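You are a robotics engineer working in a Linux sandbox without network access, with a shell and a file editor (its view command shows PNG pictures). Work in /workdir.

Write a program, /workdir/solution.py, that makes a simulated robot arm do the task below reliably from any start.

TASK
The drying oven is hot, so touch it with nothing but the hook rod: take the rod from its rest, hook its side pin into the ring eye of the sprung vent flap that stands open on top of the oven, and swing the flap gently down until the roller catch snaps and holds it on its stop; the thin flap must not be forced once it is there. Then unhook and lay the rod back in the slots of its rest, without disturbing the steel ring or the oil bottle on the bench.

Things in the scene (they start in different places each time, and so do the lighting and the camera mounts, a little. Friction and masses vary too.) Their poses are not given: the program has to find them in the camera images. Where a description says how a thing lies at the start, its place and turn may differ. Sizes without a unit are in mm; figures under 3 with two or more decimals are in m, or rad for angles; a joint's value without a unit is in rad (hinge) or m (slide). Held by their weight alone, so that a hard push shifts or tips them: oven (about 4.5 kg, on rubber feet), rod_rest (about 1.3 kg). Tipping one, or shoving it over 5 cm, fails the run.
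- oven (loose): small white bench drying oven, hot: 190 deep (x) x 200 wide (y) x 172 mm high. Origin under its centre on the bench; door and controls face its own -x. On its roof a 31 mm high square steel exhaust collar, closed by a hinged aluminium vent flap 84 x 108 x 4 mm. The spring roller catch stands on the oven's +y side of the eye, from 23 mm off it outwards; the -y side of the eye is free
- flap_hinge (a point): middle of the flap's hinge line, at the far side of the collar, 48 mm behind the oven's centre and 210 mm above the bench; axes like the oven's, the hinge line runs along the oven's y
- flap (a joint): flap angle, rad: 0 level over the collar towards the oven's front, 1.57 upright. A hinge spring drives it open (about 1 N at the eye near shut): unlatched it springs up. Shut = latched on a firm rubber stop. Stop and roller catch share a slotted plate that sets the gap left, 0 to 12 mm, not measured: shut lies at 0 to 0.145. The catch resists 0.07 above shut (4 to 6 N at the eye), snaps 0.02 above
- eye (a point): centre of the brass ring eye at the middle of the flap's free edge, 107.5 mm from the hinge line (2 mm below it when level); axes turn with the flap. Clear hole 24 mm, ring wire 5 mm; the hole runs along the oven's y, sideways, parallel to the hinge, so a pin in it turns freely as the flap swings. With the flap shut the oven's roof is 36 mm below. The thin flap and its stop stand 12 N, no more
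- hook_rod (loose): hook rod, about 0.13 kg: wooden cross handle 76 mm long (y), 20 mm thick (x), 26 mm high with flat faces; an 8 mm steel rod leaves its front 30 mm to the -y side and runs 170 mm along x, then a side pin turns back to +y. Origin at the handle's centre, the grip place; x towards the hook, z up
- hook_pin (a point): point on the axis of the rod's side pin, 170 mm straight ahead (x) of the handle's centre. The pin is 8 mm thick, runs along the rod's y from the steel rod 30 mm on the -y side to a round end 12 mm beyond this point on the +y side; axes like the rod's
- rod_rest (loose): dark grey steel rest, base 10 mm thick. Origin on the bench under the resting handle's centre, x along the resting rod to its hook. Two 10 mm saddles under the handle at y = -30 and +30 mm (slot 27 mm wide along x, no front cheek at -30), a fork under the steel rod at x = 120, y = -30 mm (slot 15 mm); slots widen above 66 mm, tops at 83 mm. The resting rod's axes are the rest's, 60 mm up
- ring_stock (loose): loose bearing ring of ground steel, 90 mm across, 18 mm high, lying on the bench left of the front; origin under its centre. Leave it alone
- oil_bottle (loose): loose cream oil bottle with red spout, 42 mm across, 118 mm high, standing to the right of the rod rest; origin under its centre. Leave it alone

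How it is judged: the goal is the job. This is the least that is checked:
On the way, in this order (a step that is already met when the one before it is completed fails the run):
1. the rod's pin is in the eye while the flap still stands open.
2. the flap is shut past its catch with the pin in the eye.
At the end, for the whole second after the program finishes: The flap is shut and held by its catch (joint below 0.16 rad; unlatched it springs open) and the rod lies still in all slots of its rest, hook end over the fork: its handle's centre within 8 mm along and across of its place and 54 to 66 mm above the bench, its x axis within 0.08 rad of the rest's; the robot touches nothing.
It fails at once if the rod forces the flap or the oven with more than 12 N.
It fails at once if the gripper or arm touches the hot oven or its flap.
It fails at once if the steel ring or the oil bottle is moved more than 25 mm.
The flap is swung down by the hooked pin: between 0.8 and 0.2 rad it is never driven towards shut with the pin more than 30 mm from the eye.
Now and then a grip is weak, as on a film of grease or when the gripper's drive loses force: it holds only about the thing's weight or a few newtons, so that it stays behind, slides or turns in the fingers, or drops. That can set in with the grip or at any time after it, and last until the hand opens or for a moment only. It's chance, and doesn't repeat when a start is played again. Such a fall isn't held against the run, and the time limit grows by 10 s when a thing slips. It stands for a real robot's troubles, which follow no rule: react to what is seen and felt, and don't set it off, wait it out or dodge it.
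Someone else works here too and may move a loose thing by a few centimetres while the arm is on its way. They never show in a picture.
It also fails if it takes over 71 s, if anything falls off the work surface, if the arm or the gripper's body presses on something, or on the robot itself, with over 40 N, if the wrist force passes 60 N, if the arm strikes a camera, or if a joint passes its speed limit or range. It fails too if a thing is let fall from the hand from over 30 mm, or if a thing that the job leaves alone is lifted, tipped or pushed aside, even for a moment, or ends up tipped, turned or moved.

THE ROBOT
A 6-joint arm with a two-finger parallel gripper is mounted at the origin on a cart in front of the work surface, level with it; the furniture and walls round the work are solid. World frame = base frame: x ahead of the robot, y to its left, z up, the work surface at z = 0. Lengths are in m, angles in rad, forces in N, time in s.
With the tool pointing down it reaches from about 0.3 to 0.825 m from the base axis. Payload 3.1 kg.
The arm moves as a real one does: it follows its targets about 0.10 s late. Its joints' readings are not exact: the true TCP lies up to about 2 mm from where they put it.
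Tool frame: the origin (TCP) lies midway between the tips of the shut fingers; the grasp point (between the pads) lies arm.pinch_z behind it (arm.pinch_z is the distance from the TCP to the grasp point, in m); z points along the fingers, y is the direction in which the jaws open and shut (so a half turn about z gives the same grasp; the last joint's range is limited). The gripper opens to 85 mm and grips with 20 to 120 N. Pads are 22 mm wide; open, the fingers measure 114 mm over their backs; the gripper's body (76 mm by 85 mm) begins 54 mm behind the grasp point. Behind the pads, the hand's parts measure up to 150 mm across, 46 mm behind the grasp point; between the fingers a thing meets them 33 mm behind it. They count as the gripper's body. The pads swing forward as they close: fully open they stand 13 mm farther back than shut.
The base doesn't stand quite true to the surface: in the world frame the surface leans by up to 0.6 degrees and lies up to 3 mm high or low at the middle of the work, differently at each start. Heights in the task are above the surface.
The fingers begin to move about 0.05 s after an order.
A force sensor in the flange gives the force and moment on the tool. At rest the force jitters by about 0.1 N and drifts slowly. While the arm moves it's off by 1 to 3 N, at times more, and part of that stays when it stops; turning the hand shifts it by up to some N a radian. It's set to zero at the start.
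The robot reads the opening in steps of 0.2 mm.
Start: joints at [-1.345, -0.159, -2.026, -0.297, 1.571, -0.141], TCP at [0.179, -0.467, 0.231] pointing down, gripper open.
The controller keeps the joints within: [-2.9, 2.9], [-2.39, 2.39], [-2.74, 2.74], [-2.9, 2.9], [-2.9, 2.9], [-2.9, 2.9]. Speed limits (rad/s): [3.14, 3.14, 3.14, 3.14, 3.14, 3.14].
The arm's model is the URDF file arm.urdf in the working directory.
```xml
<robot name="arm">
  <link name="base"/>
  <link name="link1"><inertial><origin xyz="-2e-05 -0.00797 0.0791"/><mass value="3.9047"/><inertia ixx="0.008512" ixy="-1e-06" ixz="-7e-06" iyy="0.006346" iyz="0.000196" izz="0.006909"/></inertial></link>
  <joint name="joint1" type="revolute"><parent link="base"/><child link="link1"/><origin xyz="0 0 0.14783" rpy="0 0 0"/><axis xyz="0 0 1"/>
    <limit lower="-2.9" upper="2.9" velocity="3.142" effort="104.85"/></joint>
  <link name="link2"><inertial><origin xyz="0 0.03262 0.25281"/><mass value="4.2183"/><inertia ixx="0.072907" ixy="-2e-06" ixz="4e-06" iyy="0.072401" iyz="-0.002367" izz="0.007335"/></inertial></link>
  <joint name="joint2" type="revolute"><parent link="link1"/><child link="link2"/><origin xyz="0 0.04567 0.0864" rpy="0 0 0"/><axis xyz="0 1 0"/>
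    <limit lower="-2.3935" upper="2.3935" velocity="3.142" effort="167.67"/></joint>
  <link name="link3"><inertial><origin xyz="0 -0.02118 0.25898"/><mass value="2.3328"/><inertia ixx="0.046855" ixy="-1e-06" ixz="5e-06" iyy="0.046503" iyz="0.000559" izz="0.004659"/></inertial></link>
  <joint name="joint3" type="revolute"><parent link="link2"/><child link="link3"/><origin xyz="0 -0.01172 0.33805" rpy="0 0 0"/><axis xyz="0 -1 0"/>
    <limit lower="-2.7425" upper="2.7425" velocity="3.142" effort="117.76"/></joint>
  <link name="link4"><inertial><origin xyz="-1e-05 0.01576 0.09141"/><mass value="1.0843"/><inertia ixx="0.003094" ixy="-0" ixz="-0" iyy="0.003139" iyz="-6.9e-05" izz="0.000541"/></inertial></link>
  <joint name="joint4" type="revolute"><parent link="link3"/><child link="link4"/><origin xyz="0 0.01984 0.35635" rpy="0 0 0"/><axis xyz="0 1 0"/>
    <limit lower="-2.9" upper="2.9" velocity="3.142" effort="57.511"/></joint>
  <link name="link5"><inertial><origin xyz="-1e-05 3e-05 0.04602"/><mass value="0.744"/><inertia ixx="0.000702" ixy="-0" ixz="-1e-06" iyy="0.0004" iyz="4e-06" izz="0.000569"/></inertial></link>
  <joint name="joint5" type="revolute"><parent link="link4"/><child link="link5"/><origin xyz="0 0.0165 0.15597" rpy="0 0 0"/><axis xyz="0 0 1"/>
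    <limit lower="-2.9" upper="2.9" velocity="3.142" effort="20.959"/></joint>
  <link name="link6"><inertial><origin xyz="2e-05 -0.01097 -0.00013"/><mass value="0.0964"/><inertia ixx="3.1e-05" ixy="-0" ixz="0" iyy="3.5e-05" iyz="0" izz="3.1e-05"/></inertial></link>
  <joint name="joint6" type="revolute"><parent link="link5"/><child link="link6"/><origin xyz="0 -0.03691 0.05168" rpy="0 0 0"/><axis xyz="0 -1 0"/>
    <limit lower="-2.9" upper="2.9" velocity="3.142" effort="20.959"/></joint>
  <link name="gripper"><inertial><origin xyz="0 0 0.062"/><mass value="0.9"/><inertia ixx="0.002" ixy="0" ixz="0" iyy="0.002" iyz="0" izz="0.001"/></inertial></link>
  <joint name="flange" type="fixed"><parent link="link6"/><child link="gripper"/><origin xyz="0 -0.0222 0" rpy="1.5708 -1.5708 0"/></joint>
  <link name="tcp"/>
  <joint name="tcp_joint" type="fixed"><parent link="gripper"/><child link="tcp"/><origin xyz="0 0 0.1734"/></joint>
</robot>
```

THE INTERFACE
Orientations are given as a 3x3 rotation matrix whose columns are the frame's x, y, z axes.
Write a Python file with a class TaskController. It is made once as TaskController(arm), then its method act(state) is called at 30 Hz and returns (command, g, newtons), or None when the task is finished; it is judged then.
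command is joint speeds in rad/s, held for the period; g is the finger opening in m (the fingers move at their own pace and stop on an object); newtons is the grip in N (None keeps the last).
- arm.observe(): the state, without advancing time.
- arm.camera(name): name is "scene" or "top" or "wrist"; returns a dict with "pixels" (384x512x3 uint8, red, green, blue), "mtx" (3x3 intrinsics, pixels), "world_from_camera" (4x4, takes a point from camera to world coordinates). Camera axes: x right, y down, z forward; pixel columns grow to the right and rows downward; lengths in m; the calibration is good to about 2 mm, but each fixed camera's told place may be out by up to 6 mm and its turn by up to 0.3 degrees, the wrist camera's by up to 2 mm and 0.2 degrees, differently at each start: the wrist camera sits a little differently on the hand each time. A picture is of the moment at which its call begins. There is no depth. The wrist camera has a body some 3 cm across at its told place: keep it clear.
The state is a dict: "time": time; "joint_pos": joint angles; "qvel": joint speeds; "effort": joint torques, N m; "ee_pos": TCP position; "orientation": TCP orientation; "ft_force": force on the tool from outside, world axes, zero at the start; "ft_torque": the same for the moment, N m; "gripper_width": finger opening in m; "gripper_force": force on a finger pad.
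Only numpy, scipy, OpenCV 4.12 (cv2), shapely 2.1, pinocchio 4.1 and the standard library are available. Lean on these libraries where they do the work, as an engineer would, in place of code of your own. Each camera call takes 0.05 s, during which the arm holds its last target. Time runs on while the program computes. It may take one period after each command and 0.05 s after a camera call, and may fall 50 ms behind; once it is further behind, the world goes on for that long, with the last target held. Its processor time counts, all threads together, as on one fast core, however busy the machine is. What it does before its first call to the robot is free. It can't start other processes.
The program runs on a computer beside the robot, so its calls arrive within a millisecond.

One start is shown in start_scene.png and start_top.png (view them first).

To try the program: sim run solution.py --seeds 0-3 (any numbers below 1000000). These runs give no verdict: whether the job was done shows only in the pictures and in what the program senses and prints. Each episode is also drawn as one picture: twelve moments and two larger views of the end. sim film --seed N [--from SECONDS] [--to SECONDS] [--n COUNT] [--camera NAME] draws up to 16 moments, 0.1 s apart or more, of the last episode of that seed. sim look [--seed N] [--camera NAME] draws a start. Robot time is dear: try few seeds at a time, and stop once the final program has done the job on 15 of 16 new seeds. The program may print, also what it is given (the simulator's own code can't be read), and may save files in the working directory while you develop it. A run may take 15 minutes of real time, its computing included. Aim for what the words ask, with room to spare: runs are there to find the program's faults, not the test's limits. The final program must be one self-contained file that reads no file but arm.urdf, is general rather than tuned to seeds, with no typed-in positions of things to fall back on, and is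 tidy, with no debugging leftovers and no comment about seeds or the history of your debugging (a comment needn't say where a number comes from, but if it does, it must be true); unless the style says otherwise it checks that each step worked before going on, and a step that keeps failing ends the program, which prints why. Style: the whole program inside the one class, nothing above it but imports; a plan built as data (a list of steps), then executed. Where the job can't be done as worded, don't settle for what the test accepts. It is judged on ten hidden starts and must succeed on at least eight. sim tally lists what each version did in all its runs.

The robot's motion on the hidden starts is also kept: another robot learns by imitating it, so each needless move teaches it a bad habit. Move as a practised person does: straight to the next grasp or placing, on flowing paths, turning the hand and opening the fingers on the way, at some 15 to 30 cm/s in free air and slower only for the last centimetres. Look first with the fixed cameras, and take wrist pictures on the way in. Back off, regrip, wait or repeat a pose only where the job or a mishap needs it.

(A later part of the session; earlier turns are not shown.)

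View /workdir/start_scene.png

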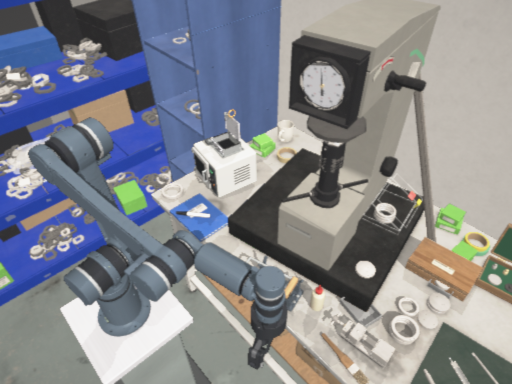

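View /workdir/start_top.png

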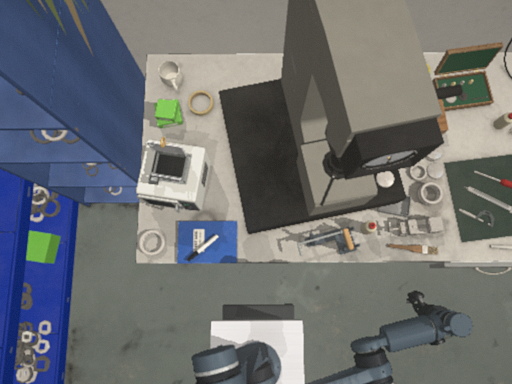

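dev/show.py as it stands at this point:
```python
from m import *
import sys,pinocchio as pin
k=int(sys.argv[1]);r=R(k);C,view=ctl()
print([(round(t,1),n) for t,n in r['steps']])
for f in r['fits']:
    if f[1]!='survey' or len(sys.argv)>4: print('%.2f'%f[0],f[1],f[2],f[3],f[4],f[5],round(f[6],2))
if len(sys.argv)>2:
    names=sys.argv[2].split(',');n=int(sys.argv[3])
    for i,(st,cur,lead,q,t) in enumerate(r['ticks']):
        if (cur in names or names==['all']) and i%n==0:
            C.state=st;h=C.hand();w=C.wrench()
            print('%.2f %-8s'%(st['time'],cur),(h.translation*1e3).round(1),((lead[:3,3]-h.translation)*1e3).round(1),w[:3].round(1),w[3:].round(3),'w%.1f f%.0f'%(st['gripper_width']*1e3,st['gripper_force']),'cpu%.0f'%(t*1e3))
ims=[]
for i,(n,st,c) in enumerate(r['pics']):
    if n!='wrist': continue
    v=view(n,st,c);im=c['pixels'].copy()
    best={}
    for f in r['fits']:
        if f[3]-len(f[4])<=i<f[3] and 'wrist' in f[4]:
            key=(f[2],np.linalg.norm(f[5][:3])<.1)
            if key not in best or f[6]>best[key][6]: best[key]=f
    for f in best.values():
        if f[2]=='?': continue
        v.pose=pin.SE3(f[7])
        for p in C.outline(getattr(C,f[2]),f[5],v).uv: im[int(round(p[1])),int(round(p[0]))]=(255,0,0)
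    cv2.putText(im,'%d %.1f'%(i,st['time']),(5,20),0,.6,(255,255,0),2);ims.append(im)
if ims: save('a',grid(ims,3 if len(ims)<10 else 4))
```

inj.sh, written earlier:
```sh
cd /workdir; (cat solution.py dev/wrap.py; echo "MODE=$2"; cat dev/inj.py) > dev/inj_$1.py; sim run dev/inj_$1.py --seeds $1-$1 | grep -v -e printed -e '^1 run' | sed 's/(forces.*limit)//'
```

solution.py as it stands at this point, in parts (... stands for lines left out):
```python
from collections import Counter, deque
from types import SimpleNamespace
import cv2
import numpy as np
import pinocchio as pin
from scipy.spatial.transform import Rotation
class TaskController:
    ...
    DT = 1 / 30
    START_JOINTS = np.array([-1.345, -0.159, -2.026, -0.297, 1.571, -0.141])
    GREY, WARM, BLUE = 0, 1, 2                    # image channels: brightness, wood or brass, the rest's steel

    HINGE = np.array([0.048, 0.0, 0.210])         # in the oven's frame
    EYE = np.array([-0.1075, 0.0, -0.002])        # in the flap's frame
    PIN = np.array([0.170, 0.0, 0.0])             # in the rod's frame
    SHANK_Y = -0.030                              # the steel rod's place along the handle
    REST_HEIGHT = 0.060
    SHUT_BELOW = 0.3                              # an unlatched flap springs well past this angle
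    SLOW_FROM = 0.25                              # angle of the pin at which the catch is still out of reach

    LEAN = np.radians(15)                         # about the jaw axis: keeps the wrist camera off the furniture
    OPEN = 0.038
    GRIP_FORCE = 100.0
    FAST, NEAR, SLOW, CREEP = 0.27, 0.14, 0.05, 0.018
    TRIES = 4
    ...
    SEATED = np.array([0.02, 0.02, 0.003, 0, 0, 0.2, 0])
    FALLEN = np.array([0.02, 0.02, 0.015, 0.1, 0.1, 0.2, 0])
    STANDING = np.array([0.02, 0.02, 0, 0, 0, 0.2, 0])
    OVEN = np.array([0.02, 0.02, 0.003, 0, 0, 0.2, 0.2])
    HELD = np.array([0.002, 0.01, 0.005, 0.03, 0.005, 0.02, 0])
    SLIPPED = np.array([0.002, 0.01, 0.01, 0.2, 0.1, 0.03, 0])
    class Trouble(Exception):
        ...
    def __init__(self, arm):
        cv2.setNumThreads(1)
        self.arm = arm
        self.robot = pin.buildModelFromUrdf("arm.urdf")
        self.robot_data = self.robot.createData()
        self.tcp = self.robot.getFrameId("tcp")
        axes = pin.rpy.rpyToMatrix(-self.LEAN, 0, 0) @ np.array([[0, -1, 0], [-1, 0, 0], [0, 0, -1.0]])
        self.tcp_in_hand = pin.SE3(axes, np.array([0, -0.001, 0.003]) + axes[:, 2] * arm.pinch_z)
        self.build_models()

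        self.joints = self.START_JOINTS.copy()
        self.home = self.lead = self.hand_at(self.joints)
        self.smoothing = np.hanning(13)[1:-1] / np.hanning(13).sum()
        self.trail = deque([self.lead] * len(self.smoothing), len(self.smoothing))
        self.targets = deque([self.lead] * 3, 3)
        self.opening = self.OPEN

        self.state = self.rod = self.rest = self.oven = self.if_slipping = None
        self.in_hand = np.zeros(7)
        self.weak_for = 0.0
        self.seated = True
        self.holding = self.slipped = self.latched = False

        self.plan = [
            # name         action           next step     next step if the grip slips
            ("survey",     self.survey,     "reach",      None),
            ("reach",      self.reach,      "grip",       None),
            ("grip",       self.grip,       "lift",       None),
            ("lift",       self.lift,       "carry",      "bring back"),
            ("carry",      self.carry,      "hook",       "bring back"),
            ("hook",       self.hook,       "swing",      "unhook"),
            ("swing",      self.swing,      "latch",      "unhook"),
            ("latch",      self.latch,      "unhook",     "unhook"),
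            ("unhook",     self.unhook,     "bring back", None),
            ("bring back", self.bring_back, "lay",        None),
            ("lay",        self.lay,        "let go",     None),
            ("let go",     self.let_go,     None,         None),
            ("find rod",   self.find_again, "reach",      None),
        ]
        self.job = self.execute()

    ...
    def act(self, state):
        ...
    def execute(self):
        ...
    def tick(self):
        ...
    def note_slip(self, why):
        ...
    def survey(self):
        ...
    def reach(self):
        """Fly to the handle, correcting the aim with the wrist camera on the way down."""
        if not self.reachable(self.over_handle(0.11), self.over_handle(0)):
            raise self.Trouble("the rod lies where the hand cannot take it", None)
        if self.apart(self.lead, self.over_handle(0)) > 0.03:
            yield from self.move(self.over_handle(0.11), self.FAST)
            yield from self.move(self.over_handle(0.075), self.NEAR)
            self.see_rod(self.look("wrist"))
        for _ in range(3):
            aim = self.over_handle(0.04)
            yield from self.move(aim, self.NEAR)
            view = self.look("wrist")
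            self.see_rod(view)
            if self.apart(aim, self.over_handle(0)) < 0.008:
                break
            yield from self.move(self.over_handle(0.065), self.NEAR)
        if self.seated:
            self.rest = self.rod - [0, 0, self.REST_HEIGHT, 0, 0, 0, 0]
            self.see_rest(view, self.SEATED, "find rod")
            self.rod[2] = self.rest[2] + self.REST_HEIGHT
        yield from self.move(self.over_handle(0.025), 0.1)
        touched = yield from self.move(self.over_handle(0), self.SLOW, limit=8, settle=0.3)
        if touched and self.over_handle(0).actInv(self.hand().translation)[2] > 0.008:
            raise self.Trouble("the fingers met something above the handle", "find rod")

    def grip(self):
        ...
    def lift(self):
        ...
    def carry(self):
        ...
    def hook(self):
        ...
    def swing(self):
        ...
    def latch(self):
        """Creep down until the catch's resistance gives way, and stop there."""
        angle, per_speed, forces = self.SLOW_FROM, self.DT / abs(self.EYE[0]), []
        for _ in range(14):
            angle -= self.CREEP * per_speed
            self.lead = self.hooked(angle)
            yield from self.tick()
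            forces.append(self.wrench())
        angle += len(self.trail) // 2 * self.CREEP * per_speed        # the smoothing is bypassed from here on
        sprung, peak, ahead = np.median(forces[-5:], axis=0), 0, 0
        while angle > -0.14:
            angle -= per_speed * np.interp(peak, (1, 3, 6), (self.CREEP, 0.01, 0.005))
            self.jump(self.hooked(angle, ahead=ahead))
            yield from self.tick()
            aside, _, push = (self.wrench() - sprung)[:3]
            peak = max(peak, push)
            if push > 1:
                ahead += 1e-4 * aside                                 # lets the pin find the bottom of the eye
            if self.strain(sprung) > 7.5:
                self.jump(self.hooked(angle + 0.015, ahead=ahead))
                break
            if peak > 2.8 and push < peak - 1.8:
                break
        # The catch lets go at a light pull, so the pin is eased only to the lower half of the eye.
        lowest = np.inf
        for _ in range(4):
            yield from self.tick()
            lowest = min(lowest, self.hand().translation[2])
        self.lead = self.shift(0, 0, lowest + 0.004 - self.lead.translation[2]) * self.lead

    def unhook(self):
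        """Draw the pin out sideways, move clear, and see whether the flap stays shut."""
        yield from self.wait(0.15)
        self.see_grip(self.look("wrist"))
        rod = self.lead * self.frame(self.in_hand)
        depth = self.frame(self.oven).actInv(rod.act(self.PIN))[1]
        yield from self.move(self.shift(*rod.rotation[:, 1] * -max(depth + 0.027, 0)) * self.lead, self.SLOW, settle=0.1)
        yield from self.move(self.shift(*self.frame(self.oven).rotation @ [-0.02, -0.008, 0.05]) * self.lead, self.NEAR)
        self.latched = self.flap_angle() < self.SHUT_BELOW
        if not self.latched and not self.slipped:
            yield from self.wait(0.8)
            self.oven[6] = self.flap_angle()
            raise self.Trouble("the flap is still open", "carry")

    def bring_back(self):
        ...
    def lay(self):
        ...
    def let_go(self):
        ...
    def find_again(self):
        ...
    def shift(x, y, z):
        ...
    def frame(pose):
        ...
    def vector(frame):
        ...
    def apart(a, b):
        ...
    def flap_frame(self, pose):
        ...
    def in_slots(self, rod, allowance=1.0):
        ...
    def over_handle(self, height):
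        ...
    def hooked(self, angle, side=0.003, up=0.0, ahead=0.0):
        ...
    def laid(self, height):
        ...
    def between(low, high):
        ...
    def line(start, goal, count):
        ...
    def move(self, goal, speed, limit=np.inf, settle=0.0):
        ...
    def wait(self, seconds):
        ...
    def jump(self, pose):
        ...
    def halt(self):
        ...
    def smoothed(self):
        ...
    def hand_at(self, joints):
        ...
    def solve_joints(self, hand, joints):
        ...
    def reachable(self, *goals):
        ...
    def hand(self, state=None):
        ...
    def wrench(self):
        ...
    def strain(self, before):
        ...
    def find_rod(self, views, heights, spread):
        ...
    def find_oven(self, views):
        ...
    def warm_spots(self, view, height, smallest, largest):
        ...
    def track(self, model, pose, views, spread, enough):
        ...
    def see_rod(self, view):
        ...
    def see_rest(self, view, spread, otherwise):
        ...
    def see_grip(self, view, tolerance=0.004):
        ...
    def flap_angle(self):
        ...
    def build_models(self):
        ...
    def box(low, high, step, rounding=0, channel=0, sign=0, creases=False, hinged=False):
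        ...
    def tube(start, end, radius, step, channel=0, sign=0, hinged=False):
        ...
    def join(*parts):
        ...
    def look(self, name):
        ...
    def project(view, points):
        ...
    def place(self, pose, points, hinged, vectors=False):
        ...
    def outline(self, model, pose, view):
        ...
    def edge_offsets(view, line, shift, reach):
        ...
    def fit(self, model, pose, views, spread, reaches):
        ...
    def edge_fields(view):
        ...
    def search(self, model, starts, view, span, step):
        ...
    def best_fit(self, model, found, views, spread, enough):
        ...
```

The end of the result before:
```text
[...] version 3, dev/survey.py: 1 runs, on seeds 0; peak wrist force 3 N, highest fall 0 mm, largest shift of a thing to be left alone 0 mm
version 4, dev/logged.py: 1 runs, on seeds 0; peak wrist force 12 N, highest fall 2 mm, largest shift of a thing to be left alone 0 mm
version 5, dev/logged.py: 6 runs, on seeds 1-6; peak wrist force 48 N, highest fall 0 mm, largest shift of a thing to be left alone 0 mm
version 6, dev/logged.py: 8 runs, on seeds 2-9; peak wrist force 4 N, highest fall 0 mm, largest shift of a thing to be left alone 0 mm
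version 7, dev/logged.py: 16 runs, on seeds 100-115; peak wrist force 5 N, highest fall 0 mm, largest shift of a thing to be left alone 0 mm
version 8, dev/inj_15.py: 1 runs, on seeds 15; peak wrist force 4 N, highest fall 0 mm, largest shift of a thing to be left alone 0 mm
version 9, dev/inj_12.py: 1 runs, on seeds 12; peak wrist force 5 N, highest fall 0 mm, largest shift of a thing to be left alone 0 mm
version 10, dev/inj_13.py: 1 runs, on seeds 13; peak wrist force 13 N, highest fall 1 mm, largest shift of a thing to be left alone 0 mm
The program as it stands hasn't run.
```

```bash
cd /workdir && cat dev/wrap.py dev/inj.py dev/sum.py dev/ends.py; cp solution.py dev/solution_prev.py
```

```text

import pickle as _pk, os as _os, time as _tm
_Base = TaskController
class _Arm:
    def __init__(s, arm, log): s.a=arm; s.log=log; s.pinch_z=arm.pinch_z
    def observe(s): return s.a.observe()
    def camera(s, n):
        st=s.a.observe(); c=s.a.camera(n); s.log['pics'].append((n,st,c)); return c
class TaskController(_Base):
    def __init__(s, arm):
        s.log=dict(pics=[],ticks=[],fits=[],steps=[]); s.cur=''
        super().__init__(_Arm(arm,s.log))
        np.set_printoptions(precision=4,suppress=True,linewidth=170)
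        def w(n,f):
            def g():
                s.cur=n; s.log['steps'].append((s.state['time'],n)); return (yield from f())
            return g
        s.plan=[(p[0],w(p[0],p[1]),*p[2:]) for p in s.plan]
        k=len([f for f in _os.listdir('/workdir/data') if f.startswith('run')]); 
        while True:
            s.path=f'/workdir/data/run{k}.pkl'
            try: open(s.path,'xb').close(); break
            except FileExistsError: k+=1
        print(s.path)
        s.last=0
    def fit(s, model, pose, views, *a, **k):
        r=super().fit(model,pose,views,*a,**k)
        n=[x for x,v in vars(s).items() if v is model]
        s.log['fits'].append((s.state['time'],s.cur,n[0] if n else '?',getattr(s,'n0',0)+len(s.log['pics']),[v.name for v in views],r[0],r[1],views[0].pose.homogeneous))
        return r
    def act(s, st):
        t=_tm.process_time(); r=super().act(st); t=_tm.process_time()-t
        s.log['ticks'].append((st,s.cur,s.lead.homogeneous,s.joints.copy(),t))
        if r is None or st['time']-s.last>1.0:
            s.last=st['time']
            with open(s.path,'ab') as f:
                _pk.dump({k:list(v) for k,v in s.log.items()},f)
            s.n0=getattr(s,'n0',0)+len(s.log['pics'])
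            for v in s.log.values(): v.clear()
        return r

_Logged = TaskController
class TaskController(_Logged):
    def __init__(s, arm):
        s.did=set(); s.fake=False; s.t0={}
        super().__init__(arm)
    def once(s,n):
        if n in s.did: return False
        s.did.add(n); return True
    def survey(s):
        yield from super().survey()
        if 'moved' in MODE and s.once('sv'):
            s.rod+= [-.015,.032,0,0,0,.15,0]; s.oven+=[-.02,-.03,0,0,0,.12,0]
        if 'other' in MODE and s.once('sv'):
            s.rod+= [-.005,-.035,0,0,0,-.15,0]; s.oven+=[.025,.03,0,0,0,-.15,0]
    def bring_back(s):
        if 'moved' in MODE and s.once('bb'): s.rest+=[-.015,-.03,0,0,0,-.15,0]
        if 'other' in MODE and s.once('bb'): s.rest+=[0,.04,0,0,0,.15,0]
        yield from super().bring_back()
    def latch(s):
        if 'nolatch' in MODE and s.once('nl'):
            yield from s.wait(.4); return
        yield from super().latch()
    def carry(s):
        if 'bench' in MODE and s.once('b'):
            P=lambda z:s.frame([.40,.10,z,0,0,1.2,0])
            yield from s.move(P(.15),.25); yield from s.move(P(.05),.15); yield from s.move(P(.015),.02,limit=3)
            s.opening=s.OPEN; s.holding=False
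            yield from s.wait(.3); yield from s.move(P(.25),.2)
            raise s.Trouble('injected','find rod')
        yield from super().carry()
    def act(s, st):
        s.t0.setdefault(s.cur,st['time'])
        for m in MODE:
            if isinstance(m,tuple) and s.cur==m[1] and st['time']-s.t0[s.cur]>m[2] and s.once(m):
                if m[0]=='weak': s.fake=True
                else: s.drop=st['time']+.25
        if s.opening>0: s.fake=False
        if s.fake: st=dict(st,gripper_force=8.)
        r=super().act(st)
        if r is not None and st['time']<getattr(s,'drop',0): r=(r[0],.04,r[2])
        return r
from m import *
import sys
C,view=ctl()
for k in map(int,sys.argv[1:]):
    r=R(k);print('run',k,' '.join('%s@%.1f'%(n,t) for t,n in r['steps']))
    best={}
    for f in r['fits']:
        key=(f[3],f[2],np.linalg.norm(f[5][:3])<.1)
        if key not in best or f[6]>best[key][0][6]: best[key]=(f,best.get(key,(0,0))[1]+1)
        else: best[key]=(best[key][0],best[key][1]+1)
    for f,n in best.values(): print('  %5.2f %-10s %-4s'%(f[0],f[1],f[2][:4]),(f[5]*1e3).round(1),round(f[6],2),n)
import cv2,glob,sys,os,numpy as np
from m import grid
ims=[]
for s in range(int(sys.argv[1]),int(sys.argv[2])+1):
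    im=cv2.imread(max(glob.glob(f'/workdir/pics/film_*_{s}.png'),key=os.path.getmtime))
    a=cv2.resize(im[800:990,740:890],(190,240));b=cv2.resize(im[830:1030,20:500],(576,240));o=np.hstack([a,b]);cv2.putText(o,str(s),(3,230),0,.7,(0,0,255),2);ims.append(o)
cv2.imwrite('/workdir/pics/c.png',grid(ims,2))
```

```bash
cd /workdir/dev && cat m.py; cat > t17.py <<'E'
from m import *
C,view=ctl()
for k in range(14,33):
    r=R(k)
    rests=[f for f in r['fits'] if f[2]=='rest_model']
    a=[f for f in rests if f[1]=='reach']; b=[f for f in rests if f[1]=='bring back']
    if not a or not b: continue
    idx=a[0][3]; a=[f for f in a if f[3]==idx]
    rod=max([f for f in r['fits'] if f[2]=='rod_model' and f[3]==idx],key=lambda f:f[6])[5]
    out=[]
    for z in (rod[2]-.06,0):
        v=view(r['pics'][idx-1]); p=rod.copy(); p[2]=z
        q=C.track(C.rest_model,p,[v],C.SEATED,.45); out.append(q)
    print(k,'rod z %.1f'%(rod[2]*1e3-60),[(o[:3]*1e3).round(1) for o in out],'after lift',(max([f for f in b if f[3]==b[0][3]],key=lambda f:f[6])[5][:3]*1e3).round(1))
E
python3 t17.py
```

```text
import pickle,cv2,numpy as np
def L(k): return pickle.load(open(f'/workdir/data/start{k}.pkl','rb'))
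def save(n,im): cv2.imwrite(f'/workdir/pics/{n}.png',im[...,::-1])
def crop(im,x0,y0,x1,y1,s): return cv2.resize(im[y0:y1,x0:x1],None,fx=s,fy=s,interpolation=cv2.INTER_CUBIC)
def grid(ims,c):
    while len(ims)%c: ims.append(np.zeros_like(ims[0]))
    return np.vstack([np.hstack(ims[i:i+c]) for i in range(0,len(ims),c)])
np.set_printoptions(precision=4,suppress=True,linewidth=160)
def proj(c,P):
    T=c['world_from_camera'];p=(np.atleast_2d(P)-T[:3,3])@T[:3,:3];p=p@c['mtx'].T;return p[:,:2]/p[:,2:]
def ray(c,uv):
    T=c['world_from_camera'];d=T[:3,:3]@np.linalg.solve(c['mtx'],[uv[0],uv[1],1]);return T[:3,3],d/np.linalg.norm(d)
def onz(c,uv,z):
    o,d=ray(c,uv);return o+d*(z-o[2])/d[2]
def tri(*obs):
    A=np.zeros((3,3));b=np.zeros(3)
    for c,uv in obs:
        o,d=ray(c,uv);M=np.eye(3)-np.outer(d,d);A+=M;b+=M@o
    p=np.linalg.solve(A,b);return p,[np.linalg.norm(proj(c,p)[0]-uv).round(1) for c,uv in obs]
def ortho(c,x0,x1,y0,y1,z,res):
    X,Y=np.meshgrid(np.arange(x1,x0,-res),np.arange(y1,y0,-res),indexing='ij')
    uv=proj(c,np.stack([X.ravel(),Y.ravel(),np.full(X.size,z)],1)).astype('f4').reshape(*X.shape,2)
    return cv2.remap(c['pixels'],uv[...,0],uv[...,1],cv2.INTER_CUBIC)
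def overlay(V,items,view,s=4,shift=(0,0),size=None):
    L_=[V.outline(m,x,view) for m,x in items]
    uv=np.vstack([l.uv for l in L_])+shift
    if not len(uv): return np.zeros((size[1],size[0],3),'u1')
    lo=np.maximum(uv.min(0)-12,0).astype(int);hi=np.minimum(uv.max(0)+12,(512,384)).astype(int)
    if size: s=min(size[0]/(hi-lo)[0],size[1]/(hi-lo)[1])*.995
    im=crop(view.pixels,*lo,*hi,s).copy()
    for l,col in zip(L_,((255,0,0),(0,255,0),(255,0,255))):
        for p in l.uv+shift: cv2.circle(im,tuple(np.round((p-lo+.5)*s-.5).astype(int).tolist()),2,col,-1)
    if size:
        o=np.zeros((size[1],size[0],3),'u1');o[:im.shape[0],:im.shape[1]]=im;return o
    return im
def loc(c,F,xr,yr,z,res):
    o,R=F.translation,F.rotation
    Y,X=np.meshgrid(np.arange(yr[1],yr[0],-res),np.arange(*xr,res),indexing='ij')
    uv=proj(c,np.stack([X.ravel(),Y.ravel(),np.full(X.size,z)],1)@R.T+o).astype('f4').reshape(*X.shape,2)
    im=cv2.remap(c['pixels'],uv[...,0],uv[...,1],cv2.INTER_CUBIC)
    for x in np.arange(xr[0],xr[1],.01): im[::4,int(round((x-xr[0])/res))%im.shape[1]]=(255,0,0) if abs(x)>1e-6 else (0,200,0)
    for y in np.arange(yr[0],yr[1],.01): im[int(round((yr[1]-y)/res))%im.shape[0],::4]=(255,0,0) if abs(y)>1e-6 else (0,200,0)
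    return im
def R(k):
    out=dict(pics=[],ticks=[],fits=[],steps=[])
    with open(f'/workdir/data/run{k}.pkl','rb') as f:
        while True:
            try: d=pickle.load(f)
            except EOFError: return out
            for n in out: out[n]+=d[n]
def ctl():
    import os,sys; os.chdir('/workdir'); sys.path.insert(0,'/workdir'); sys.dont_write_bytecode=True
    from solution import TaskController
    class A:
        pinch_z=.0187
        def observe(s): return s.st
        def camera(s,n): return s.c
    C=TaskController(A())
    def view(n,st,c):
        C.arm.st=st;C.arm.c=c;v=C.look(n);v.pixels=c['pixels'];return v
    return C,view
Traceback (most recent call last):
  File "/workdir/dev/t17.py", line 12, in <module>
    v=view(r['pics'][idx-1]); p=rod.copy(); p[2]=z
TypeError: ctl.<locals>.view() missing 2 required positional arguments: 'st' and 'c'
```

```bash
cd /workdir/dev && sed -i "s/view(r\['pics'\]\[idx-1\])/view(*r['pics'][idx-1])/" t17.py && python3 t17.py
```

```text
14 rod z 0.2 [array([ 423.6, -267.8,   -0.4]), array([ 423.6, -267.8,   -0.5])] after lift [ 423.6 -268.    -0.8]
Traceback (most recent call last):
  File "/workdir/dev/t17.py", line 14, in <module>
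    print(k,'rod z %.1f'%(rod[2]*1e3-60),[(o[:3]*1e3).round(1) for o in out],'after lift',(max([f for f in b if f[3]==b[0][3]],key=lambda f:f[6])[5][:3]*1e3).round(1))
                                           ~^^^^
TypeError: 'NoneType' object is not subscriptable
```

```bash
cd /workdir/dev && sed -i "s/\[(o\[:3\]\*1e3).round(1) for o in out\]/[None if o is None else (o[:3]*1e3).round(1) for o in out],'q %.2f'%max(f[6] for f in a),r['pics'][idx-1][0]/" t17.py && python3 t17.py
```

```text
14 rod z 0.2 [array([ 423.6, -267.8,   -0.4]), array([ 423.6, -267.8,   -0.5])] q 0.73 wrist after lift [ 423.6 -268.    -0.8]
15 rod z -3.0 [None, None] q 0.89 scene after lift [ 418.4 -217.4   -2.7]
16 rod z -10.1 [array([ 425.8, -200.7,   -3.6]), array([ 425.7, -200.9,   -3. ])] q 0.64 wrist after lift [ 426.  -201.1   -2.8]
17 rod z -0.4 [array([ 413.6, -262.9,   -4.9]), array([ 413.6, -263. ,   -4.6])] q 0.65 wrist after lift [ 413.4 -263.2   -4. ]
18 rod z -0.5 [array([ 416.3, -285.1,   -3. ]), array([ 416.3, -285.1,   -2.9])] q 0.72 wrist after lift [ 416.3 -285.1   -2.8]
19 rod z 3.7 [array([ 420.4, -197.3,    2. ]), array([ 420.4, -197.3,    1.8])] q 0.89 wrist after lift [ 420.5 -198.3    5.1]
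20 rod z -0.5 [array([ 426.4, -323.2,   -3.3]), array([ 426.4, -323.1,   -3.5])] q 0.57 wrist after lift [ 426.5 -322.9   -2.9]
21 rod z -0.1 [array([ 430.7, -231.3,   -1.5]), array([ 430.7, -231.3,   -1.4])] q 0.91 wrist after lift [ 429.8 -231.6    0.1]
22 rod z -0.4 [array([ 416.9, -254.6,   -2.6]), array([ 416.9, -254.6,   -2.6])] q 0.56 wrist after lift [ 417.  -254.    -3.9]
23 rod z 2.4 [array([ 416.8, -269.4,    3.1]), array([ 416.8, -269.4,    3. ])] q 0.87 wrist after lift [ 416.6 -269.9    5.4]
24 rod z 0.4 [array([ 404.8, -176.3,   -1.7]), array([ 404.8, -176.3,   -1.7])] q 0.70 wrist after lift [ 404.6 -173.5   -7.3]
25 rod z 2.3 [array([ 418. , -144.3,    1. ]), array([ 418. , -144.3,    0.9])] q 0.80 wrist after lift [ 417.9 -144.2    0.6]
26 rod z -3.9 [array([ 419.6, -230.3,   -4.5]), array([ 419.6, -230.3,   -4.5])] q 0.87 wrist after lift [ 419.6 -231.2   -1.7]
27 rod z 2.7 [array([ 415. , -240.4,    1.6]), array([ 415. , -240.4,    1.4])] q 0.89 wrist after lift [ 415.1 -240.5    1.9]
28 rod z -2.7 [array([ 415.5, -316.8,   -3. ]), array([ 415.5, -316.8,   -2.9])] q 0.89 wrist after lift [ 415.5 -316.7   -2.2]
29 rod z -1.7 [array([ 429.2, -300.7,   -3.1]), array([ 429.2, -300.8,   -2.8])] q 0.93 wrist after lift [ 429.1 -301.1   -1.1]
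30 rod z -7.7 [array([ 431.9, -333.7,   -7.9]), array([ 431.9, -333.7,   -7.9])] q 0.73 wrist after lift [ 432.3 -333.5   -7.6]
31 rod z 1.7 [array([ 417.1, -347.7,    1.7]), array([ 417.1, -347.7,    1.6])] q 0.86 wrist after lift [ 417.1 -347.3    2.8]
32 rod z -0.5 [array([ 428.1, -296.6,   -0.6]), array([ 428.1, -296.6,   -0.6])] q 0.82 wrist after lift [ 428.  -296.9    1.1]
```

```bash
cd /workdir && python3 - <<'E'
s=open('solution.py').read()
def rep(a,b):
    global s
    assert s.count(a)==1,a
    s=s.replace(a,b)
rep('''            ("latch",      self.latch,      "unhook",     "unhook"),
''','''            ("latch",      self.latch,      "ease off",   "ease off"),
            ("ease off",   self.ease_off,   "unhook",     None),
''')
rep('''        # The catch lets go at a light pull, so the pin is eased only to the lower half of the eye.
        lowest = np.inf
''','''
    def ease_off(self):
        """Take the load off the flap. The catch lets go at a light pull, so the pin stays in the eye's lower half."""
        lowest = np.inf
''')
rep('''            yield from self.wait(0.8)
            self.oven[6] = self.flap_angle()
            raise self.Trouble("the flap is still open", "carry")
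''','''            for _ in range(5):                                        # until the flap has stopped rising
                yield from self.wait(0.8)
                before, self.oven[6] = self.oven[6], self.flap_angle()
                if abs(self.oven[6] - before) < 0.05:
                    break
            raise self.Trouble("the flap is still open", "carry")
''')
rep('''        if not self.reachable(self.over_handle(0.11), self.over_handle(0)):
''','''        by_oven = (np.abs(self.frame(self.oven).actInv(self.rod[:3])[:2]) < self.OVEN_BERTH).all()
        if by_oven or not self.reachable(self.over_handle(0.11), self.over_handle(0)):
''')
rep('''    SHUT_BELOW =''','''    OVEN_BERTH = 0.19                             # the hand is not lowered nearer than this to the oven's centre
    SHUT_BELOW =''')
open('solution.py','w').write(s)
E
bash dev/inj.sh 16 "[('weak','latch',1.0)]"; bash dev/inj.sh 17 "['nolatch',('drop','bring back',1.2)]"
```

```text
seed 16: ran (35.01 s, 0.61 s of it while the program computed)
  peaks : {'wrist_N': 3.77, 'joint_speed': 0.52}
    /workdir/data/run33.pkl
    11.3 s, 'latch': the grip has gone weak; going on with 'ease off'.
    Done: the flap is latched and the rod lies in its rest.
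seed 16 drawn, picture: /workdir/pics/film_53_16.png
seed 17: ran (27.82 s, 1.1 s of it while the program computed)
  peaks : {'wrist_N': 4.27, 'joint_speed': 0.56}
    /workdir/data/run34.pkl
    14.1 s, 'unhook': the flap is still open; going on with 'carry'.
    22.1 s, 'bring back': the rod has slipped out of the fingers; going on with 'find rod'.
    Giving up at 'find rod': the rod is not to be found lying right side up.
seed 17 drawn, picture: /workdir/pics/film_54_17.png
```

View /workdir/pics/film_54_17.png

```bash
cd /workdir/dev && python3 sum.py 33 34; python3 show.py 33 "latch,ease off,unhook" 3 | head -70
```

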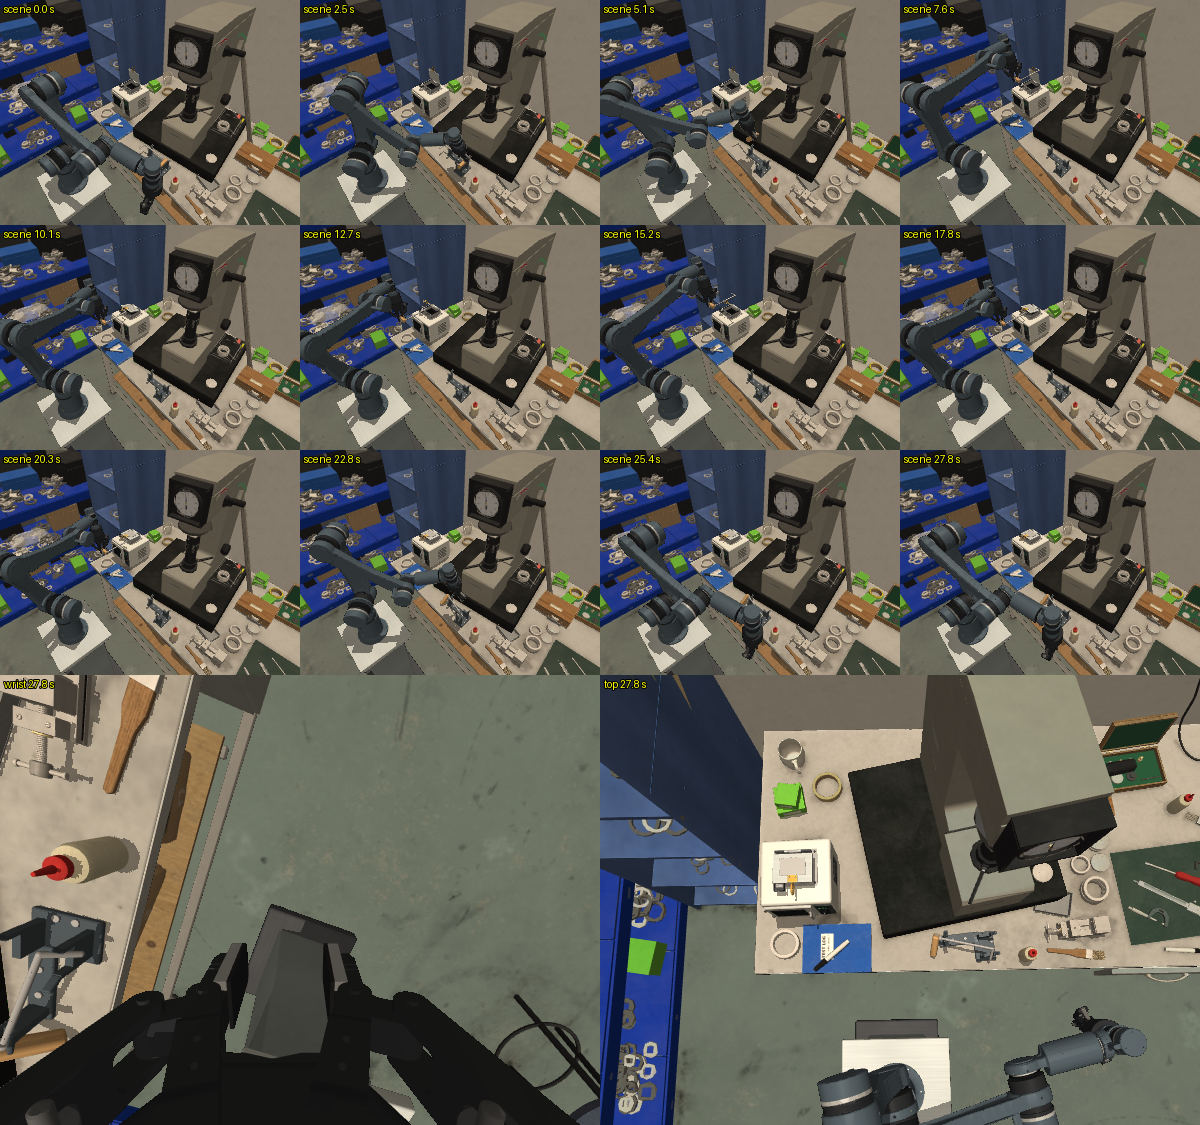

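```text
run 33 survey@0.0 reach@0.0 grip@3.5 lift@3.9 carry@4.5 hook@7.0 swing@8.8 latch@10.1 ease off@11.3 unhook@11.5 bring back@12.7 lay@15.2 let go@16.9 reach@17.9 grip@19.2 lift@19.5 carry@20.2 hook@22.7 swing@24.7 latch@25.2 ease off@27.1 unhook@27.2 bring back@28.5 lay@31.0 let go@32.7
   0.00 survey     rod_ [ 435.3 -266.    59.9    0.     0.  1814.4    0. ] 0.96 3
   0.00 survey     oven [ 642.1  252.2    0.2    0.     0.   -41.5 1659. ] 0.57 6
   2.26 reach      rod_ [ 436.8 -259.6   61.3    0.     0.  1812.9    0. ] 0.96 3
   2.54 reach      rod_ [ 436.9 -259.7   62.8    0.     0.  1815.4    0. ] 0.95 3
   2.54 reach      rest [ 437.8 -259.7    2.8    0.     0.  1822.1    0. ] 0.85 3
   4.53 lift       rod_ [ 0.1  1.1 -0.5 -0.7 -0.1 -6.5  0. ] 0.88 1
   7.04 carry      rod_ [ 0.1  0.9 -1.  10.6 -0.4 -5.   0. ] 0.92 1
   7.04 carry      oven [ 646.1  258.3    1.9    0.     0.   -37.5 1669.8] 0.86 3
  11.59 unhook     rod_ [-0.1 -0.   0.1  4.  -0.6  3.4  0. ] 0.78 1
  15.22 bring back rod_ [ 0.1  1.1  0.1  2.6 -0.8 -6.8  0. ] 0.91 1
  15.22 bring back rest [ 437.7 -259.6    2.4    0.     0.  1823.1    0. ] 0.78 1
  17.91 let go     rod_ [ 438.  -260.3   62.9    0.     0.  1822.2    0. ] 0.97 3
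  18.21 reach      rod_ [ 437.8 -260.4   63.     0.     0.  1822.4    0. ] 0.95 3
  18.21 reach      rest [ 437.9 -259.8    3.     0.     0.  1822.     0. ] 0.8 3
  20.23 lift       rod_ [ 0.1  0.5 -0.9 -2.3 -0.1 -4.9  0. ] 0.93 1
  22.71 carry      rod_ [ -0.1  -0.5   0.2 -21.2  -0.7   2.1   0. ] 0.87 1
  22.71 carry      oven [644.2 259.2  -2.5   0.    0.  -50.8 864.9] 0.63 6
  27.38 unhook     rod_ [ -0.1  -0.4  -0.8 -27.1  -0.7   2.3   0. ] 0.76 1
  31.01 bring back rod_ [  0.2   0.6  -1.  -23.2  -0.9  -7.    0. ] 0.92 1
  31.01 bring back rest [ 437.8 -259.6    2.2    0.     0.  1824.4    0. ] 0.77 1
  33.66 let go     rod_ [ 438.4 -259.9   62.6    0.     0.  1827.6    0. ] 0.95 3
run 34 survey@0.0 reach@0.0 grip@3.3 lift@3.7 carry@4.4 hook@6.8 swing@8.5 latch@9.7 ease off@10.1 unhook@10.3 carry@14.1 hook@14.8 swing@16.7 latch@17.3 ease off@18.9 unhook@19.0 bring back@20.3 find rod@22.1
   0.00 survey     rod_ [ 414.1 -275.6   59.5    0.     0.  1668.5    0. ] 0.89 3
   0.00 survey     oven [ 616.6  272.5   -1.1    0.     0.    46.4 1546.9] 0.68 6
   2.00 reach      rod_ [ 422.2 -278.6   59.8    0.     0.  1675.     0. ] 0.94 3
   2.32 reach      rod_ [ 421.8 -278.5   58.5    0.     0.  1672.3    0. ] 0.97 3
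   2.32 reach      rest [ 422.9 -277.9   -1.5    0.     0.  1680.5    0. ] 0.91 3
   4.40 lift       rod_ [ 0.2  1.3  0.5  4.3  0.  -9.1  0. ] 0.87 1
   6.82 carry      rod_ [ -0.    1.2   1.8  17.3  -0.1 -10.    0. ] 0.92 1
   6.82 carry      oven [ 623.3  269.3    2.1    0.     0.    40.1 1547.6] 0.87 3
  10.40 unhook     rod_ [-0.3 -0.3  3.2  5.1 -0.4  2.9  0. ] 0.81 1
  14.82 carry      rod_ [-0.1  0.2  2.2 -1.3 -0.6  0.1  0. ] 0.97 1
  14.82 carry      oven [617.7 268.3   2.4   0.    0.   49.7 865.4] 0.63 6
  19.14 unhook     rod_ [-0.3  0.   2.5  1.5 -0.4  0.3  0. ] 0.75 1
  22.68 find rod   rod_ [ 377.1 -277.5   58.6    0.     0.  1329.8    0. ] 0.36 6
  23.27 find rod   rod_ [ 424.3 -122.8   26.9  -32.2  114.4 1604.1    0. ] 0.37 3
  25.62 find rod   rod_ [ 424.3 -123.    27.9  -51.2  106.5 1600.2    0. ] 0.4 3
[(0.0, 'survey'), (0.0, 'reach'), (3.5, 'grip'), (3.9, 'lift'), (4.5, 'carry'), (7.0, 'hook'), (8.8, 'swing'), (10.1, 'latch'), (11.3, 'ease off'), (11.5, 'unhook'), (12.7, 'bring back'), (15.2, 'lay'), (16.9, 'let go'), (17.9, 'reach'), (19.2, 'grip'), (19.5, 'lift'), (20.2, 'carry'), (22.7, 'hook'), (24.7, 'swing'), (25.2, 'latch'), (27.1, 'ease off'), (27.2, 'unhook'), (28.5, 'bring back'), (31.0, 'lay'), (32.7, 'let go')]
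2.26 reach rod_model 3 ['wrist'] [ 0.437  -0.2597  0.0627  0.      0.      1.8143  0.    ] 0.96
2.26 reach rod_model 3 ['wrist'] [ 0.4368 -0.2596  0.0613  0.      0.      1.8129  0.    ] 0.96
2.26 reach rod_model 3 ['wrist'] [ 0.4371 -0.2597  0.0633  0.      0.      1.8148  0.    ] 0.96
2.54 reach rod_model 4 ['wrist'] [ 0.4367 -0.2597  0.0618  0.      0.      1.8144  0.    ] 0.95
2.54 reach rod_model 4 ['wrist'] [ 0.4369 -0.2597  0.0628  0.      0.      1.8154  0.    ] 0.95
2.54 reach rod_model 4 ['wrist'] [ 0.4368 -0.2597  0.0621  0.      0.      1.8149  0.    ] 0.95
2.54 reach rest_model 4 ['wrist'] [ 0.4378 -0.2597  0.0028  0.      0.      1.8221  0.    ] 0.85
2.54 reach rest_model 4 ['wrist'] [ 0.4378 -0.2597  0.003   0.      0.      1.8217  0.    ] 0.84
2.54 reach rest_model 4 ['wrist'] [ 0.4378 -0.2596  0.0025  0.      0.      1.8224  0.    ] 0.84
4.53 lift rod_model 5 ['wrist'] [ 0.0001  0.0011 -0.0005 -0.0007 -0.0001 -0.0065  0.    ] 0.88
7.04 carry rod_model 6 ['wrist'] [ 0.0001  0.0009 -0.001   0.0106 -0.0004 -0.005   0.    ] 0.92
7.04 carry oven_model 6 ['wrist'] [ 0.6464  0.2584  0.0014  0.      0.     -0.0375  1.6701] 0.86
7.04 carry oven_model 6 ['wrist'] [ 0.6461  0.2583  0.0019  0.      0.     -0.0375  1.6698] 0.86
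7.04 carry oven_model 6 ['wrist'] [ 0.6466  0.2586  0.001   0.      0.     -0.0362  1.6716] 0.84
11.59 unhook rod_model 7 ['wrist'] [-0.0001 -0.      0.0001  0.004  -0.0006  0.0034  0.    ] 0.78
15.22 bring back rod_model 9 ['wrist'] [ 0.0001  0.0011  0.0001  0.0026 -0.0008 -0.0068  0.    ] 0.91
15.22 bring back rest_model 9 ['wrist'] [ 0.4377 -0.2596  0.0024  0.      0.      1.8231  0.    ] 0.78
17.91 let go rod_model 10 ['wrist'] [ 0.4378 -0.2604  0.0621  0.      0.      1.8217  0.    ] 0.96
17.91 let go rod_model 10 ['wrist'] [ 0.4379 -0.2603  0.0625  0.      0.      1.8219  0.    ] 0.96
17.91 let go rod_model 10 ['wrist'] [ 0.438  -0.2603  0.0629  0.      0.      1.8222  0.    ] 0.97
18.21 reach rod_model 12 ['wrist'] [ 0.4377 -0.2604  0.0611  0.      0.      1.8219  0.    ] 0.94
18.21 reach rod_model 12 ['wrist'] [ 0.4377 -0.2604  0.0616  0.      0.      1.8222  0.    ] 0.94
18.21 reach rod_model 12 ['wrist'] [ 0.4378 -0.2604  0.063   0.      0.      1.8224  0.    ] 0.95
18.21 reach rest_model 12 ['wrist'] [ 0.4379 -0.2597  0.0025  0.      0.      1.8224  0.    ] 0.8
18.21 reach rest_model 12 ['wrist'] [ 0.4379 -0.2598  0.003   0.      0.      1.822   0.    ] 0.8
18.21 reach rest_model 12 ['wrist'] [ 0.4379 -0.2598  0.0028  0.      0.      1.8223  0.    ] 0.8
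20.23 lift rod_model 13 ['wrist'] [ 0.0001  0.0005 -0.0009 -0.0023 -0.0001 -0.0049  0.    ] 0.93
22.71 carry rod_model 14 ['wrist'] [-0.0001 -0.0005  0.0002 -0.0212 -0.0007  0.0021  0.    ] 0.87
22.71 carry oven_model 14 ['wrist'] [ 0.6442  0.2592 -0.0025  0.      0.     -0.0508  0.8649] 0.63
22.71 carry oven_model 14 ['wrist'] [ 0.6414  0.2588 -0.0019  0.      0.     -0.0474  0.8827] 0.61
22.71 carry oven_model 14 ['wrist'] [ 0.6352  0.256   0.0049  0.      0.     -0.0106  0.8924] 0.53
22.71 carry oven_model 14 ['wrist'] [ 0.6442  0.2592 -0.0025  0.      0.     -0.0508  0.8649] 0.63
22.71 carry oven_model 14 ['wrist'] [ 0.6414  0.2588 -0.0019  0.      0.     -0.0474  0.8827] 0.61
22.71 carry oven_model 14 ['wrist'] [ 0.6429  0.2589 -0.0013  0.      0.     -0.0471  0.868 ] 0.62
27.38 unhook rod_model 15 ['wrist'] [-0.0001 -0.0004 -0.0008 -0.0271 -0.0007  0.0023  0.    ] 0.76
31.01 bring back rod_model 17 ['wrist'] [ 0.0002  0.0006 -0.001  -0.0232 -0.0009 -0.007   0.    ] 0.92
31.01 bring back rest_model 17 ['wrist'] [ 0.4378 -0.2596  0.0022  0.      0.      1.8244  0.    ] 0.77
33.66 let go rod_model 18 ['wrist'] [ 0.4383 -0.2599  0.0621  0.      0.      1.8269  0.    ] 0.92
33.66 let go rod_model 18 ['wrist'] [ 0.4381 -0.26    0.0616  0.      0.      1.8263  0.    ] 0.92
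33.66 let go rod_model 18 ['wrist'] [ 0.4384 -0.2599  0.0626  0.      0.      1.8276  0.    ] 0.95
10.12 latch    [429.2 268.6 262. ] [ -9.8   0.3 -25.6] [-0.  -0.2 -0.1] [ 0.261 -0.122  0.064] w18.5 f98 cpu2
10.22 latch    [424.5 268.8 251.6] [ -5.5   0.1 -16.9] [-1.4 -0.5 -0.4] [ 0.25  -0.113  0.076] w18.5 f98 cpu0
10.32 latch    [421.2 268.9 242.2] [-2.6  0.  -9.4] [-0.4 -0.5  0.5] [ 0.253 -0.131  0.068] w18.5 f98 cpu0
10.43 latch    [419.6 268.8 236.8] [-1.2  0.1 -5.7] [-1.  -0.1 -0.2] [ 0.25  -0.131  0.07 ] w18.5 f98 cpu0
10.53 latch    [419.1 268.9 234.6] [-1.1  0.1 -5.2] [-0.5 -0.2  0.5] [ 0.255 -0.122  0.065] w18.5 f98 cpu1
10.62 latch    [418.7 268.9 232.9] [-0.5  0.1 -2.4] [-0.4 -0.6  0.8] [ 0.232 -0.138  0.075] w18.5 f98 cpu2
10.72 latch    [418.4 268.8 231.3] [-0.4  0.1 -2.6] [-0.3 -0.4  1.1] [ 0.244 -0.144  0.07 ] w18.5 f98 cpu0
10.82 latch    [418.  268.8 229.9] [-0.3  0.1 -3. ] [-0.8  0.1  1.1] [ 0.236 -0.137  0.067] w18.5 f98 cpu2
10.93 latch    [417.7 268.8 228.5] [-0.3  0.1 -3.4] [-0.8  0.2  1. ] [ 0.247 -0.131  0.062] w18.5 f98 cpu2
11.03 latch    [417.5 268.8 227.3] [-0.2  0.1 -3.9] [-0.9 -0.3  0.5] [ 0.22  -0.121  0.049] w18.5 f98 cpu0
11.12 latch    [417.3 268.9 225.1] [-0.2  0.1 -3.5] [-0.8 -0.6  0.8] [ 0.224 -0.122  0.036] w18.5 f98 cpu3
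11.22 latch    [417.1 268.9 222.6] [-0.1  0.1 -2.8] [-0.9  0.2  1. ] [ 0.213 -0.103  0.033] w18.5 f8 cpu0
11.32 ease off [416.9 268.9 220.4] [ 0.   0.1 -1.8] [-0.4 -0.2  0.2] [ 0.222 -0.106  0.026] w18.5 f8 cpu0
11.43 ease off [416.8 268.8 218.6] [ 0.2  0.1 -0. ] [-0.3  0.3  0.3] [ 0.252 -0.132  0.06 ] w18.5 f8 cpu1
11.53 unhook   [416.8 268.9 218.4] [0.1 0.1 4. ] [-0.8 -0.3  0.5] [ 0.231 -0.061  0.022] w18.5 f8 cpu0
11.68 unhook   [416.8 268.9 218.4] [ 0.  -3.3  4.1] [-0.9 -0.1  0.7] [ 0.233 -0.069  0.032] w18.5 f8 cpu0
11.78 unhook   [416.7 268.8 218.3] [-0.1 -8.3  4.1] [0.  0.1 0.6] [ 0.246 -0.184  0.084] w18.5 f8 cpu0
11.88 unhook   [415.5 268.1 217.4] [  1.  -12.6   5.1] [-0.  -0.4 -0.3] [ 0.25  -0.167  0.076] w18.5 f8 cpu0
11.97 unhook   [415.9 267.1 220.5] [  0.5 -16.8   2. ] [-1.4  0.5 -0.6] [0.298 0.062 0.019] w18.5 f8 cpu0
12.07 unhook   [415.6 263.2 222.3] [  0.7 -18.    0.2] [-1.7  1.   0.7] [ 0.306 -0.096  0.085] w18.5 f8 cpu0
12.18 unhook   [415.1 257.  222. ] [  1.  -16.9   0.6] [-1.7  0.5  0.2] [ 0.269  0.047 -0.005] w18.5 f8 cpu2
12.28 unhook   [414.7 250.6 221.3] [  1.3 -12.1   1.4] [-1.9  0.1 -0. ] [0.273 0.154 0.002] w18.5 f8 cpu0
12.38 unhook   [415.3 245.1 221.8] [-2.7 -7.8  9.1] [-2.2 -0.2  0.1] [0.275 0.133 0.012] w18.5 f8 cpu0
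12.47 unhook   [415.4 240.6 222.2] [-7.8 -5.2 21.2] [-1.7 -0.7 -0.4] [0.255 0.124 0.016] w18.5 f8 cpu2
12.57 unhook   [415.8 237.9 225.7] [-13.3  -4.3  30.2] [-0.4  0.4 -0.1] [0.316 0.033 0.032] w18.5 f8 cpu0
12.68 unhook   [410.5 234.4 229.7] [-13.1  -2.6  38.7] [-1.2 -0.8 -2.9] [0.301 0.151 0.013] w18.5 f8 cpu0
25.31 latch    [426.9 273.8 251.9] [ -9.2   0.4 -21.7] [-1.8  0.5 -0.1] [ 0.218 -0.096  0.041] w18.5 f98 cpu1
25.41 latch    [422.6 274.  241.5] [ -5.3   0.2 -13.1] [-1.5 -0.9 -0. ] [ 0.207 -0.1    0.054] w18.5 f98 cpu0
25.51 latch    [419.5 274.  233.4] [-2.5  0.2 -6.7] [-0.5 -0.5 -0.5] [ 0.22  -0.113  0.043] w18.5 f98 cpu0
Exception ignored on flushing sys.stdout:
BrokenPipeError: [Errno 32] Broken pipe
```

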